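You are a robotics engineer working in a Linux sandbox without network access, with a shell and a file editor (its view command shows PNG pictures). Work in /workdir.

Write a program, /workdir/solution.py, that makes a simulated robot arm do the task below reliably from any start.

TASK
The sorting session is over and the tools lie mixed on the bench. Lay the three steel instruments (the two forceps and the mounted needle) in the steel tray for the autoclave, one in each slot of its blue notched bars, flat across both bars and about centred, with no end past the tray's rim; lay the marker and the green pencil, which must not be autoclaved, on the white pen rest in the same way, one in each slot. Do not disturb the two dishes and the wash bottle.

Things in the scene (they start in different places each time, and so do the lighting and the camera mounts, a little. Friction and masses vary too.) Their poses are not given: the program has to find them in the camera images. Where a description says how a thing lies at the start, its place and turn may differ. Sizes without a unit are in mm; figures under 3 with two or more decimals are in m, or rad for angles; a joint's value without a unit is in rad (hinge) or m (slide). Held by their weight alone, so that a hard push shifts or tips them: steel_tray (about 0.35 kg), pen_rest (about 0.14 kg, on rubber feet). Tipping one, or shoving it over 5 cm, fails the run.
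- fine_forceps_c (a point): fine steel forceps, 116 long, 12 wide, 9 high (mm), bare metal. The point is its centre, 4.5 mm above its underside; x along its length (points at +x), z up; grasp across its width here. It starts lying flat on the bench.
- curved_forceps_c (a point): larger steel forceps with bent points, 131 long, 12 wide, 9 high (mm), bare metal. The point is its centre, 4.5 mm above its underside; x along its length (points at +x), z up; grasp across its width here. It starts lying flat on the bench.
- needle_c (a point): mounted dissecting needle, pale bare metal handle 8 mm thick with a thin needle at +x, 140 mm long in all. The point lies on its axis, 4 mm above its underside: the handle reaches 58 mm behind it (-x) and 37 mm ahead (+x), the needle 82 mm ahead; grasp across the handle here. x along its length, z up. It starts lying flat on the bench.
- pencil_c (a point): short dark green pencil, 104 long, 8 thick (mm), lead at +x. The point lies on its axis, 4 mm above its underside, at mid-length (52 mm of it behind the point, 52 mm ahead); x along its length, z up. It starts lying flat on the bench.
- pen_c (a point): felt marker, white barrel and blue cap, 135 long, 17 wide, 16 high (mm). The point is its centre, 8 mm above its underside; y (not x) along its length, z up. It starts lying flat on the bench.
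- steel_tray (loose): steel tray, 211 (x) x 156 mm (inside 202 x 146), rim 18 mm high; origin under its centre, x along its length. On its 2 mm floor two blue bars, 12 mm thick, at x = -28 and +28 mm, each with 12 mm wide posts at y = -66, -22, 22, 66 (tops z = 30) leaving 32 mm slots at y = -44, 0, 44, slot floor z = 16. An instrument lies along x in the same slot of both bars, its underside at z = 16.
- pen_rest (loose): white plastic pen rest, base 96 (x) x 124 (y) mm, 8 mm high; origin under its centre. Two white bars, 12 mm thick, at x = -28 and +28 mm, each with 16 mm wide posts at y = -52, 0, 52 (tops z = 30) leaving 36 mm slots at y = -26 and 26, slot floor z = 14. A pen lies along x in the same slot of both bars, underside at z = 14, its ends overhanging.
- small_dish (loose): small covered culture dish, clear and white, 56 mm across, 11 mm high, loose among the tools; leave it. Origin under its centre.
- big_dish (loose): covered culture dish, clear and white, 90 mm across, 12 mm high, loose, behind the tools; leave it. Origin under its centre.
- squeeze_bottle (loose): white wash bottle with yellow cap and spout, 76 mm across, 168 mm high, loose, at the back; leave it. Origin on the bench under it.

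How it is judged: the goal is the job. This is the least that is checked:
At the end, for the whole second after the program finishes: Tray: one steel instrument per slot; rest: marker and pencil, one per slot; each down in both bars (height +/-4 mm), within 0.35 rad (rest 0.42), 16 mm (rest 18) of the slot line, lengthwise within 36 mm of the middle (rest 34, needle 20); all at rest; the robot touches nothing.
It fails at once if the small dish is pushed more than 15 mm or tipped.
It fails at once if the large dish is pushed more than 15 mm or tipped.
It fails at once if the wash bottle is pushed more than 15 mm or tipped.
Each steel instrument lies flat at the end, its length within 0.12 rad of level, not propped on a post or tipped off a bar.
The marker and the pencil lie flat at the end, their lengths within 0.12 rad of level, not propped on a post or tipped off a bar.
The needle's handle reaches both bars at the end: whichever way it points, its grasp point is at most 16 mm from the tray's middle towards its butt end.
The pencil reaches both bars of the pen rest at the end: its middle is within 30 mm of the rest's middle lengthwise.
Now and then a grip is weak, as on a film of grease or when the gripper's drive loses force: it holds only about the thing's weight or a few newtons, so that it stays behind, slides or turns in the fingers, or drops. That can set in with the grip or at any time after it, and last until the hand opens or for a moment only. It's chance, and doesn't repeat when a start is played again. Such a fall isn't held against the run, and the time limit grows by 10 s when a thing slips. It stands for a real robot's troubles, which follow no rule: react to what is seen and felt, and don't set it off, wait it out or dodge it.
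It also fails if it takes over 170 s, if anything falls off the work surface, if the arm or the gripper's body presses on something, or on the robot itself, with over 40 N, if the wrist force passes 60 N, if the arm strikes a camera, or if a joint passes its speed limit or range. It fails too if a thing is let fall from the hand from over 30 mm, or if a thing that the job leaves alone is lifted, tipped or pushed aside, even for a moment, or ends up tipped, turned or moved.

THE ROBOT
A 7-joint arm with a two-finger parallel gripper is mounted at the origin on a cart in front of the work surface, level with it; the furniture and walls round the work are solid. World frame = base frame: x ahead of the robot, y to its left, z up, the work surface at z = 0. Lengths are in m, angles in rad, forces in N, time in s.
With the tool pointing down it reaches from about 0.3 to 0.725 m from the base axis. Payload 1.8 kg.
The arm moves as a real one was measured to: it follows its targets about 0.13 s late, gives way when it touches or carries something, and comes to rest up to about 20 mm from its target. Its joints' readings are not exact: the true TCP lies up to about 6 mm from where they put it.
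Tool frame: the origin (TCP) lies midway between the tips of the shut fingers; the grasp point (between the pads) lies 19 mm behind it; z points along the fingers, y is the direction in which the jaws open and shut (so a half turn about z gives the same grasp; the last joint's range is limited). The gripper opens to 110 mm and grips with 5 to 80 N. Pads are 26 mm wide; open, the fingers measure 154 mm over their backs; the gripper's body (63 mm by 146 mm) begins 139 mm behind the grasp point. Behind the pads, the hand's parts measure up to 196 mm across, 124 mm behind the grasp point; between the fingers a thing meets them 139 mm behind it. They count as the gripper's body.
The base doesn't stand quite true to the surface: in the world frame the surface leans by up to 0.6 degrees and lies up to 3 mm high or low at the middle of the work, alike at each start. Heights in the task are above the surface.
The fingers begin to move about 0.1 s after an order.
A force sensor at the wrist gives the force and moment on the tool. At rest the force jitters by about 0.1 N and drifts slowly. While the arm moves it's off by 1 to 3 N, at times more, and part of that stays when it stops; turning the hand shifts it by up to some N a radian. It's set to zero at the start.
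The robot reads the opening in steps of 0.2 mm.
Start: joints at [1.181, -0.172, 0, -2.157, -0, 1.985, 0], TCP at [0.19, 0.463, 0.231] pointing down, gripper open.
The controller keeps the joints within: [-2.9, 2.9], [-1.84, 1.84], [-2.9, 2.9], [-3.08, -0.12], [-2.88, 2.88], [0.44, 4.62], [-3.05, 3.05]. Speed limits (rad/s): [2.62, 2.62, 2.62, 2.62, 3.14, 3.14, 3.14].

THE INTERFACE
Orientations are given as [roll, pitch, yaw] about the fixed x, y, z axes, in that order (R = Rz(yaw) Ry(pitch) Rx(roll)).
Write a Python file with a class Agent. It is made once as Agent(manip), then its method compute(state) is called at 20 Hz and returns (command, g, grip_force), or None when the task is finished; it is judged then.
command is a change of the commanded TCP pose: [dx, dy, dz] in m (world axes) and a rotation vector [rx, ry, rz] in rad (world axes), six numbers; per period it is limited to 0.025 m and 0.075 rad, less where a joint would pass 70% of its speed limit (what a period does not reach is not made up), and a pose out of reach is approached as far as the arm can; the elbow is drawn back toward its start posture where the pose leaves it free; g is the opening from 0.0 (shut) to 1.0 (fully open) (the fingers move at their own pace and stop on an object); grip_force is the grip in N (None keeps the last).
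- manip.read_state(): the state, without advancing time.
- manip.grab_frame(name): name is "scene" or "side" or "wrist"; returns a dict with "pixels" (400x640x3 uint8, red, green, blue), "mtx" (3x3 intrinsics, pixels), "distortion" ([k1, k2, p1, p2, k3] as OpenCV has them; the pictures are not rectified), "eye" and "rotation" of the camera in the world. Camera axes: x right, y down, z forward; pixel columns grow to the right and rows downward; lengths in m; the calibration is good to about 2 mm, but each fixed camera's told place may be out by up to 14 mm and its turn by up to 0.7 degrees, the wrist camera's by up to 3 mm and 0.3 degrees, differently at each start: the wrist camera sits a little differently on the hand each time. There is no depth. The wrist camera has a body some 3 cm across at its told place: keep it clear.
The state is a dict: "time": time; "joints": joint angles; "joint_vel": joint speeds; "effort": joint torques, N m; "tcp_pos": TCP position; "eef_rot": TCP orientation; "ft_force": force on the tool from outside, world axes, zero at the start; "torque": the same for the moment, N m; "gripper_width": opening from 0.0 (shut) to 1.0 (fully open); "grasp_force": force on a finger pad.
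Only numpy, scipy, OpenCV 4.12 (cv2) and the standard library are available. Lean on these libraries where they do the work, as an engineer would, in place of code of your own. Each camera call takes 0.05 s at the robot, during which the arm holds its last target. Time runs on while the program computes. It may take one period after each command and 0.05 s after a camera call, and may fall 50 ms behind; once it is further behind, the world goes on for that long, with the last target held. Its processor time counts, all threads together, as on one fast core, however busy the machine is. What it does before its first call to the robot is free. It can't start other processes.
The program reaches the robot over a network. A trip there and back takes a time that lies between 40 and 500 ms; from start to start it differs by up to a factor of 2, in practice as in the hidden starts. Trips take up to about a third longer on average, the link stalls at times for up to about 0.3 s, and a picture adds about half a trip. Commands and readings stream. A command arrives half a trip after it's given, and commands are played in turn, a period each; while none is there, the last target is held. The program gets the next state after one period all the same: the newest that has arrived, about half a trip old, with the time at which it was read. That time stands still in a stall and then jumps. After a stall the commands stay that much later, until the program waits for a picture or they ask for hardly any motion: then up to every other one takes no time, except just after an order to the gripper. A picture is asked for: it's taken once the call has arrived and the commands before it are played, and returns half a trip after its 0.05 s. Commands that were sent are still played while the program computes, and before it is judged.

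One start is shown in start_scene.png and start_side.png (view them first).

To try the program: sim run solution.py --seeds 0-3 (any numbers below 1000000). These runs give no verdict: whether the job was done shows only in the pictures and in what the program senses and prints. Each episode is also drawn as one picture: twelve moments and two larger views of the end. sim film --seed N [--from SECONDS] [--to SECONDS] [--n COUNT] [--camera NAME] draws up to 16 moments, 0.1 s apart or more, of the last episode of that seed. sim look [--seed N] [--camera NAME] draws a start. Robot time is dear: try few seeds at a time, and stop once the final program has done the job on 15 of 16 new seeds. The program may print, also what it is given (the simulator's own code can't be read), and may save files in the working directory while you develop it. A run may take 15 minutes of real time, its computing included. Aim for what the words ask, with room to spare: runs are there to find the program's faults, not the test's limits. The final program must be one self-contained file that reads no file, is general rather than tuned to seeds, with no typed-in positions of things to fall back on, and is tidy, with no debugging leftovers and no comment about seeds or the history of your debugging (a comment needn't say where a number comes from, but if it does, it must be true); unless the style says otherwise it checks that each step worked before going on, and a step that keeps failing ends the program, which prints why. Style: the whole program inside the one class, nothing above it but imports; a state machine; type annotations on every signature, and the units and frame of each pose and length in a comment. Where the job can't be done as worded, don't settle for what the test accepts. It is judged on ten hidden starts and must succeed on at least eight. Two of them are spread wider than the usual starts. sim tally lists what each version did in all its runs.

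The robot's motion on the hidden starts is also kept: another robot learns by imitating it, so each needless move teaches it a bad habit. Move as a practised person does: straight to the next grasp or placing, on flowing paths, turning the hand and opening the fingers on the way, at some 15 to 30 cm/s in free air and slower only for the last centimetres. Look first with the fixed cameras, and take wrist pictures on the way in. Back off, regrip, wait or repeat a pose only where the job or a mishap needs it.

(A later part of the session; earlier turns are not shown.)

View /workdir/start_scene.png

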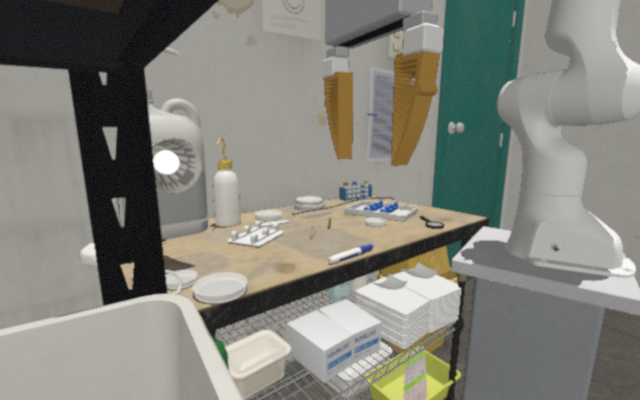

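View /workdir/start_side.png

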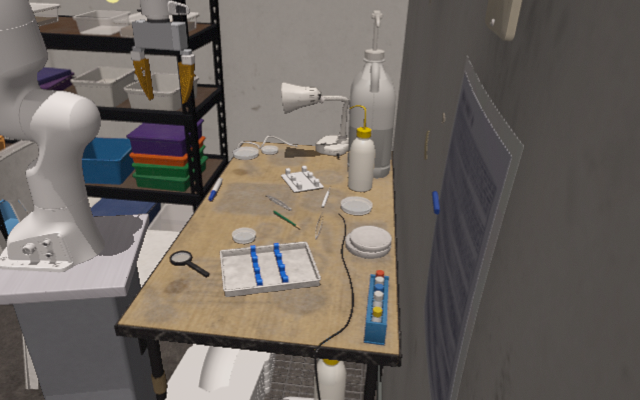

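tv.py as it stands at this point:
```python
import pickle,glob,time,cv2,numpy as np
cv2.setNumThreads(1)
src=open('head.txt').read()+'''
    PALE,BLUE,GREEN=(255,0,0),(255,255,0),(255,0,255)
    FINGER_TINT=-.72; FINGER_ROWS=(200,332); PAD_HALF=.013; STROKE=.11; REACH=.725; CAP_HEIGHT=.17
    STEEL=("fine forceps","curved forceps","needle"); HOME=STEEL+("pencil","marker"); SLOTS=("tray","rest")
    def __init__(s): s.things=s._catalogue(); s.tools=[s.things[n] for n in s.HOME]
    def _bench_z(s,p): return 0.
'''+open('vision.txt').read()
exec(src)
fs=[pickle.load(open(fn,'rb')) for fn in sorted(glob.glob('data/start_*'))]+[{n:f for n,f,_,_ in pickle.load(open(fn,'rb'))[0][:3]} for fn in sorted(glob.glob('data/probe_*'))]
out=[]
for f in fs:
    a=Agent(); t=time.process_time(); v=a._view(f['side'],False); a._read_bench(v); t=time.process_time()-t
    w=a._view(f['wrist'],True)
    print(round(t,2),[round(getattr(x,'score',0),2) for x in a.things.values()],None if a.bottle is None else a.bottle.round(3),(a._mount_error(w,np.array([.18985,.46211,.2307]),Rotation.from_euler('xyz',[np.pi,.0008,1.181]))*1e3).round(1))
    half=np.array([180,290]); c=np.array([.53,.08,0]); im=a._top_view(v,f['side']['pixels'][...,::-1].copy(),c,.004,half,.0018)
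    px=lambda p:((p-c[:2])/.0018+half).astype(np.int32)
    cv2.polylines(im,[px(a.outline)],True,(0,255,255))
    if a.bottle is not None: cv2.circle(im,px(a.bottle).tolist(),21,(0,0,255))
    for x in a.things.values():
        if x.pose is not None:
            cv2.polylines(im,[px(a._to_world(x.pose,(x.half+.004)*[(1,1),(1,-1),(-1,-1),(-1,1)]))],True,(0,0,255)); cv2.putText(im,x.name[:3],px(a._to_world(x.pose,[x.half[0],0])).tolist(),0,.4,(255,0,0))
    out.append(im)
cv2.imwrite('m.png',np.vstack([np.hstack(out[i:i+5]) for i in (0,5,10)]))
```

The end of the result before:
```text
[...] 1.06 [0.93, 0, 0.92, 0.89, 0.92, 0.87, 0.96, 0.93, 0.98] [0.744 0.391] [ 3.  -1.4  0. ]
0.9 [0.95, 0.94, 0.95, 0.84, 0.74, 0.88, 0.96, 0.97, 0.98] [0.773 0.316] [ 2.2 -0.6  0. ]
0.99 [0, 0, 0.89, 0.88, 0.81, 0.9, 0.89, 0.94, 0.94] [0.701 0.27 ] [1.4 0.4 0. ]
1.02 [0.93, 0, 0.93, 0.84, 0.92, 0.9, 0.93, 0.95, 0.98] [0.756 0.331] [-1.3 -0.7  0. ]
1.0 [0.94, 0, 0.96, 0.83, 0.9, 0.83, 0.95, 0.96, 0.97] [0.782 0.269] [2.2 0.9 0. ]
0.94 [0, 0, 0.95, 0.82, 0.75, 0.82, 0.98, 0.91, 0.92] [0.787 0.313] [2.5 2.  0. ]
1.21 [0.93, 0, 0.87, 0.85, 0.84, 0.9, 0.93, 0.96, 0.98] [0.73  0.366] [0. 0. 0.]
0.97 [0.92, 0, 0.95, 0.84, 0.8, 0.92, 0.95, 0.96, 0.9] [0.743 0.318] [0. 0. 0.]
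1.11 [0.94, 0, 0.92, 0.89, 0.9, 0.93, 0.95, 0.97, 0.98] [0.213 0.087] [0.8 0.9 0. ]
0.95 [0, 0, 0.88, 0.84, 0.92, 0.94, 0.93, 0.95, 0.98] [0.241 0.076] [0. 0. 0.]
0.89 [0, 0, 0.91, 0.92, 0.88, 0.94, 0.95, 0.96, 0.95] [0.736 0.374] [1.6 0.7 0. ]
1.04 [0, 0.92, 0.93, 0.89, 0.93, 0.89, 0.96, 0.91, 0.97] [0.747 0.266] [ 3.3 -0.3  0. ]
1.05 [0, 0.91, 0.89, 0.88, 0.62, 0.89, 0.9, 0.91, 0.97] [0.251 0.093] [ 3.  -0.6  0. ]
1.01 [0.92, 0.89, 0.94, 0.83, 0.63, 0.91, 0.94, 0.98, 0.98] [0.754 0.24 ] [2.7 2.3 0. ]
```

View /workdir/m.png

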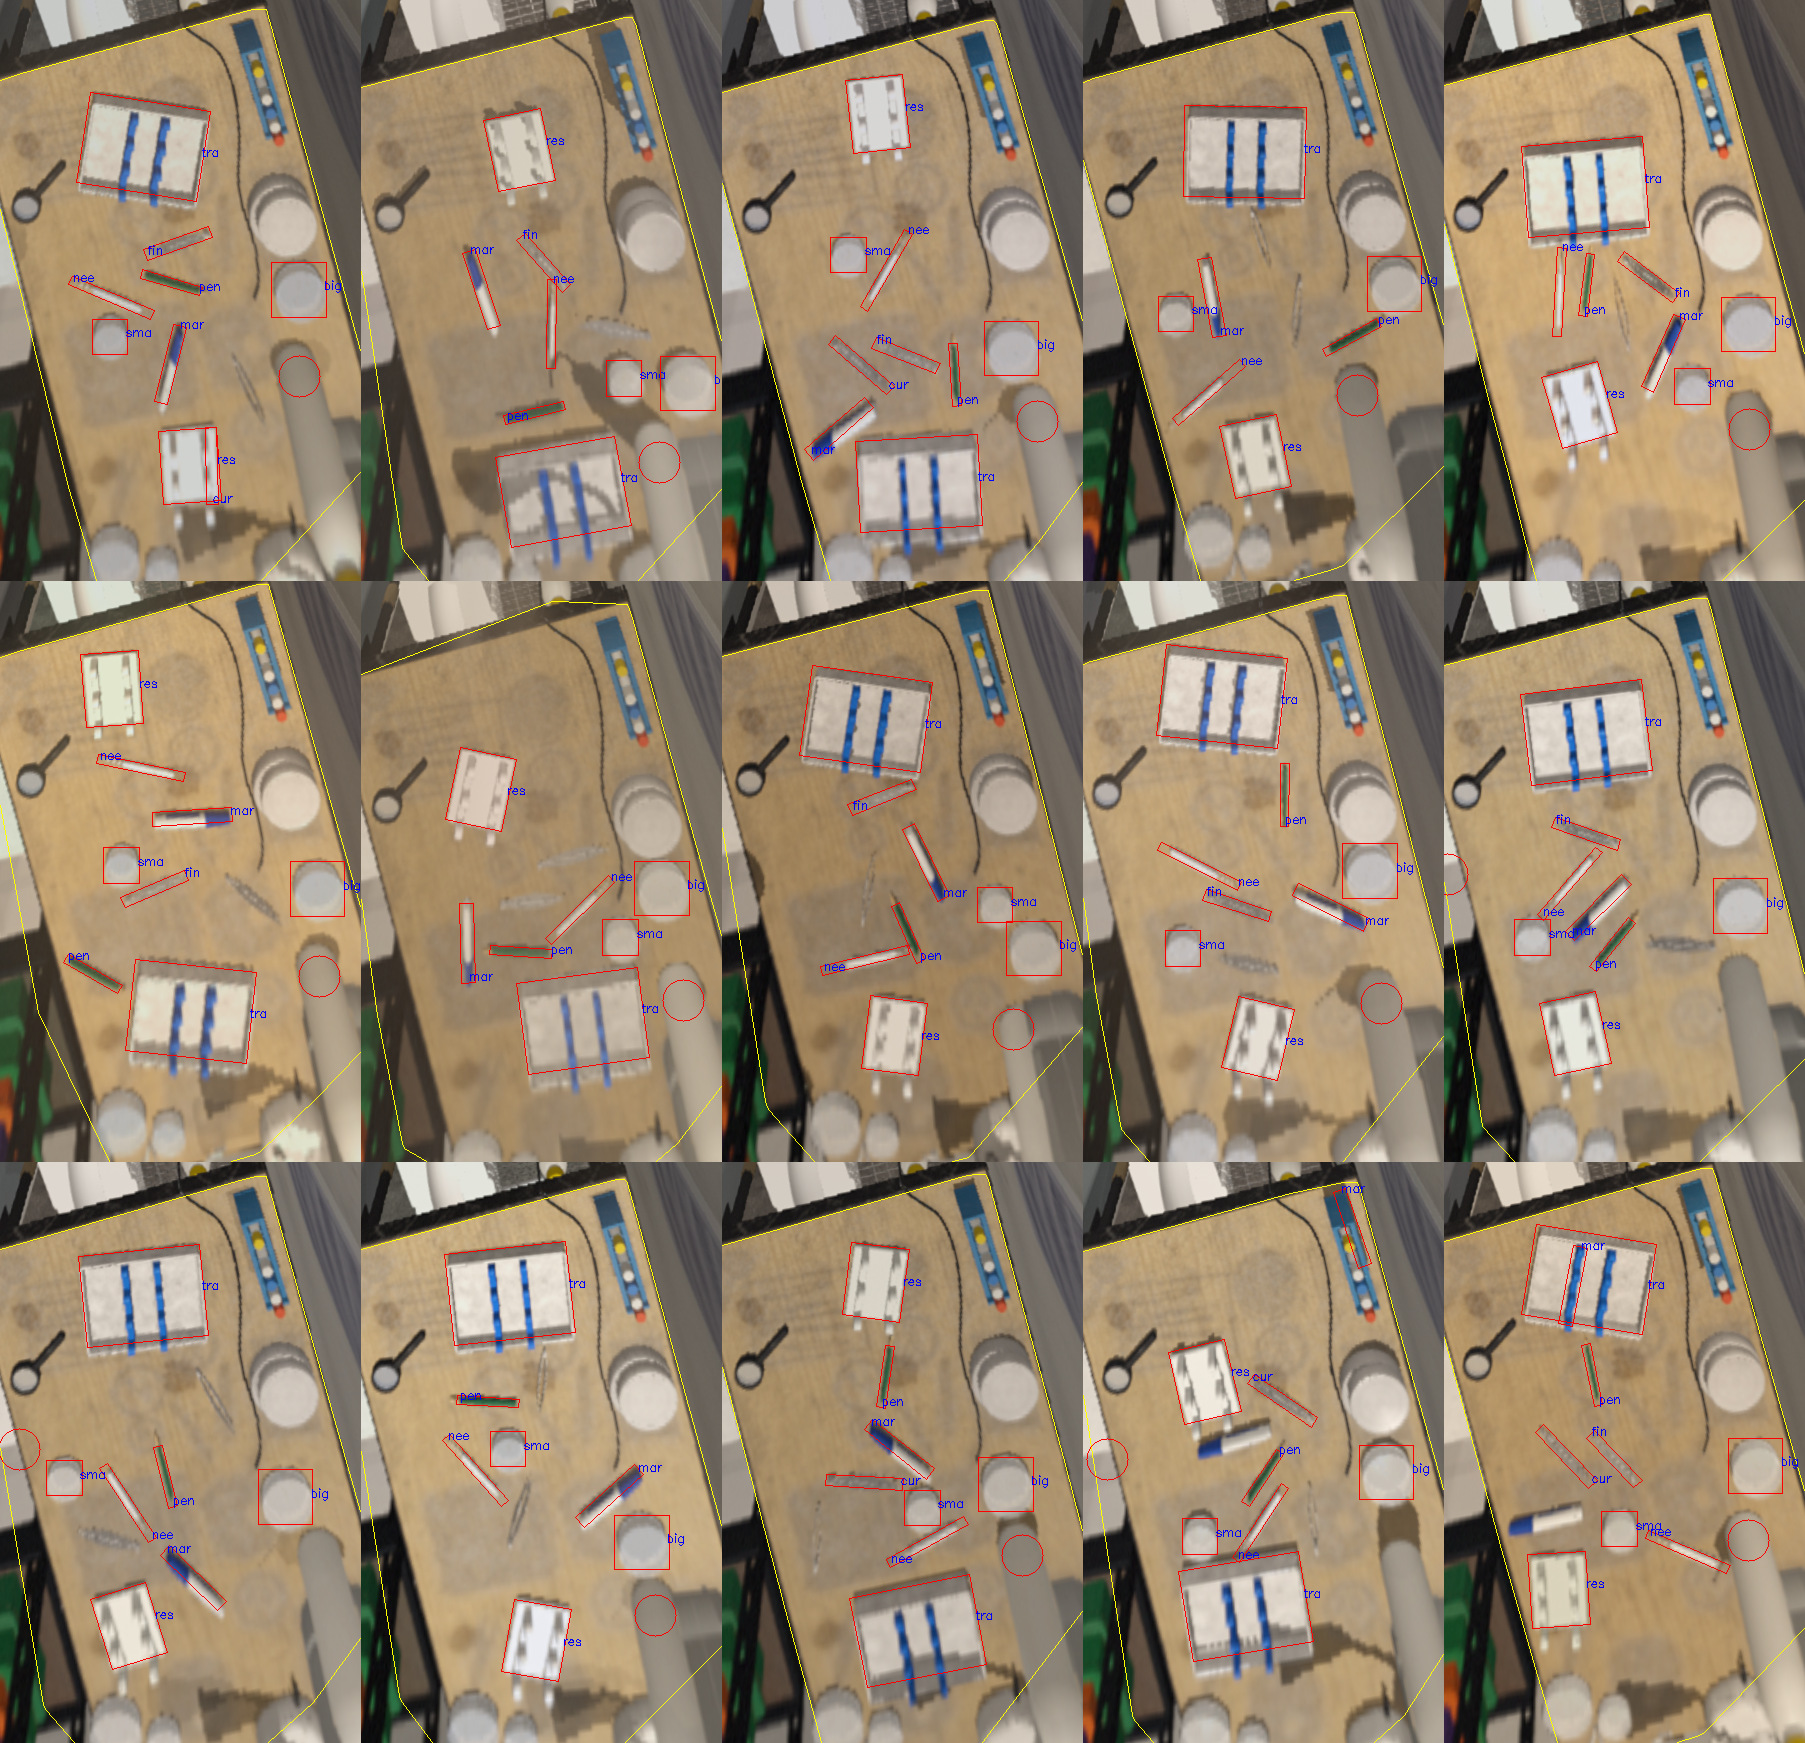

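```bash
cd /workdir; python3 - <<'E'
s=open('vision.txt').read()
s=s.replace('''        disc = cv2.getStructuringElement(cv2.MORPH_ELLIPSE, (13, 13))
        ridge = cv2.morphologyEx(patch[..., 0], cv2.MORPH_TOPHAT, disc) + patch[..., 2]
''','''        disc = cv2.getStructuringElement(cv2.MORPH_ELLIPSE, (17, 17))
        ground = cv2.morphologyEx(patch[..., 0], cv2.MORPH_OPEN, disc)
        ridge = patch[..., 0] - ground + patch[..., 2]
''')
s=s.replace('''        usable = cv2.erode(usable, np.ones((5, 5), np.uint8))
        ridge *= usable * (patch[..., 3] > 0.99)
''','''        usable = (cv2.erode(usable, np.ones((9, 9), np.uint8)) > 0) & (patch[..., 3] > 0.99)
        if not usable.any():
            return []
        wood = np.percentile(ground[usable], 20)
        ridge *= usable & (ground < 0.5 * wood)
''')
s=s.replace("self._streaks(view, middle, size, 9)","self._streaks(view, middle, size, 10)")
s=s.replace("self.REACH + 0.06","self.REACH + 0.04")
s=s.replace('''            if stats[k, cv2.CC_STAT_AREA] < 500 and self._inside_bench(xy) > 0:
''','''            col, row = centres[k].astype(int)
            body = view.cool[row + 12:row + 40, col]
            if self._inside_bench(xy) > 0.02 and len(body) and body.min() > -0.4:
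''')
open('vision.txt','w').write(s)
s=open('tv.py').read()
s=s.replace('CAP_HEIGHT=.17','CAP_HEIGHT=.177').replace("    half=np","    print('   ',w.cool[235,120:160:10].round(2),w.cool[235,400:420:10].round(2),np.percentile(w.cool[10:195,10:-10],[.1,1,5]).round(2),np.percentile(v.cool[200:300,200:380],[10,50,90]).round(2))\n    half=np")
open('tv.py','w').write(s)
E
python3 tv.py
```

View /workdir/m.png

```text
1.17 [0.94, 0.64, 0.95, 0.87, 0.93, 0.91, 0.94, 0.96, 0.96] [0.742 0.218] [0. 0. 0.]
    [-0.88 -0.84 -0.71 -0.64] [-0.89 -0.92] [-0.43 -0.4  -0.36] [-0.49 -0.38 -0.08]
1.2 [0.94, 0.91, 0.92, 0.89, 0.92, 0.87, 0.96, 0.93, 0.98] [0.739 0.371] [ 3.  -1.4  0. ]
    [-0.94 -0.97 -0.96 -0.97] [-0.93 -0.92] [-0.46 -0.42 -0.39] [-0.46 -0.38 -0.13]
1.04 [0.95, 0.94, 0.95, 0.84, 0.9, 0.88, 0.96, 0.97, 0.98] [0.769 0.298] [ 2.2 -0.6  0. ]
    [-0.99 -0.98 -0.96 -1.  ] [-0.95 -0.97] [-0.43 -0.39 -0.35] [-0.45 -0.37 -0.08]
1.08 [0.53, 0.74, 0.89, 0.88, 0.81, 0.9, 0.89, 0.94, 0.94] [0.697 0.252] [1.4 0.4 0. ]
    [-0.9  -0.92 -0.9  -0.9 ] [-0.92 -0.91] [-0.43 -0.39 -0.36] [-0.48 -0.38 -0.11]
1.03 [0.93, 0.52, 0.93, 0.84, 0.92, 0.9, 0.93, 0.95, 0.98] [0.752 0.313] [-1.3 -0.7  0. ]
    [-0.95 -0.95 -0.93 -0.93] [-0.92 -0.96] [-0.44 -0.41 -0.37] [-0.52 -0.42 -0.09]
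1.12 [0.94, 0.9, 0.96, 0.83, 0.9, 0.83, 0.95, 0.96, 0.97] [0.778 0.252] [2.2 0.9 0. ]
    [-0.96 -0.97 -0.99 -0.97] [-1.01 -0.99] [-0.49 -0.45 -0.41] [-0.53 -0.45 -0.12]
1.23 [0.94, 0.94, 0.95, 0.82, 0.75, 0.82, 0.98, 0.91, 0.92] [0.783 0.294] [2.5 2.  0. ]
    [-0.99 -0.98 -0.97 -0.97] [-0.95 -0.98] [-0.49 -0.45 -0.43] [-0.5  -0.43 -0.17]
1.19 [0.93, 0, 0.87, 0.85, 0.84, 0.9, 0.93, 0.96, 0.98] [0.727 0.347] [0. 0. 0.]
    [-0.8  -0.76 -0.69 -0.6 ] [-0.85 -0.84] [-0.45 -0.42 -0.39] [-0.54 -0.42 -0.14]
1.16 [0.92, 0.86, 0.95, 0.84, 0.87, 0.92, 0.95, 0.96, 0.9] [0.738 0.299] [0. 0. 0.]
    [-0.49 -0.34 -0.3  -0.26] [-0.81 -0.89] [-0.43 -0.4  -0.37] [-0.45 -0.36 -0.1 ]
1.22 [0.95, 0.86, 0.92, 0.89, 0.9, 0.93, 0.95, 0.97, 0.98] [0.74  0.272] [0.8 0.9 0. ]
    [-0.93 -0.91 -0.95 -0.92] [-0.91 -0.92] [-0.4  -0.37 -0.33] [-0.45 -0.34 -0.08]
1.18 [0.94, 0, 0.88, 0.84, 0.92, 0.94, 0.93, 0.95, 0.98] [0.244 0.06 ] [0. 0. 0.]
    [-0.6  -0.58 -0.57 -0.54] [-0.86 -0.85] [-0.39 -0.36 -0.34] [-0.45 -0.35 -0.09]
1.1 [0, 0, 0.91, 0.92, 0.89, 0.94, 0.95, 0.96, 0.95] [0.731 0.354] [1.6 0.7 0. ]
    [-0.97 -0.97 -1.   -0.97] [-0.97 -0.99] [-0.44 -0.41 -0.37] [-0.44 -0.34 -0.08]
1.03 [0, 0.92, 0.93, 0.89, 0.92, 0.89, 0.96, 0.91, 0.97] [0.742 0.248] [ 3.3 -0.3  0. ]
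    [-0.9  -0.89 -0.91 -0.88] [-0.91 -0.91] [-0.42 -0.39 -0.36] [-0.47 -0.39 -0.1 ]
1.17 [0, 0.91, 0.89, 0.88, 0.9, 0.89, 0.9, 0.91, 0.97] [0.253 0.078] [ 3.  -0.6  0. ]
    [-0.94 -0.95 -0.93 -0.99] [-0.97 -0.98] [-0.45 -0.41 -0.38] [-0.45 -0.36 -0.09]
1.12 [0.92, 0.89, 0.94, 0.83, 0.89, 0.91, 0.94, 0.98, 0.98] [0.75  0.223] [2.7 2.3 0. ]
    [-0.97 -0.95 -0.94 -0.97] [-0.87 -0.85] [-0.43 -0.42 -0.4 ] [-0.54 -0.44 -0.16]
```

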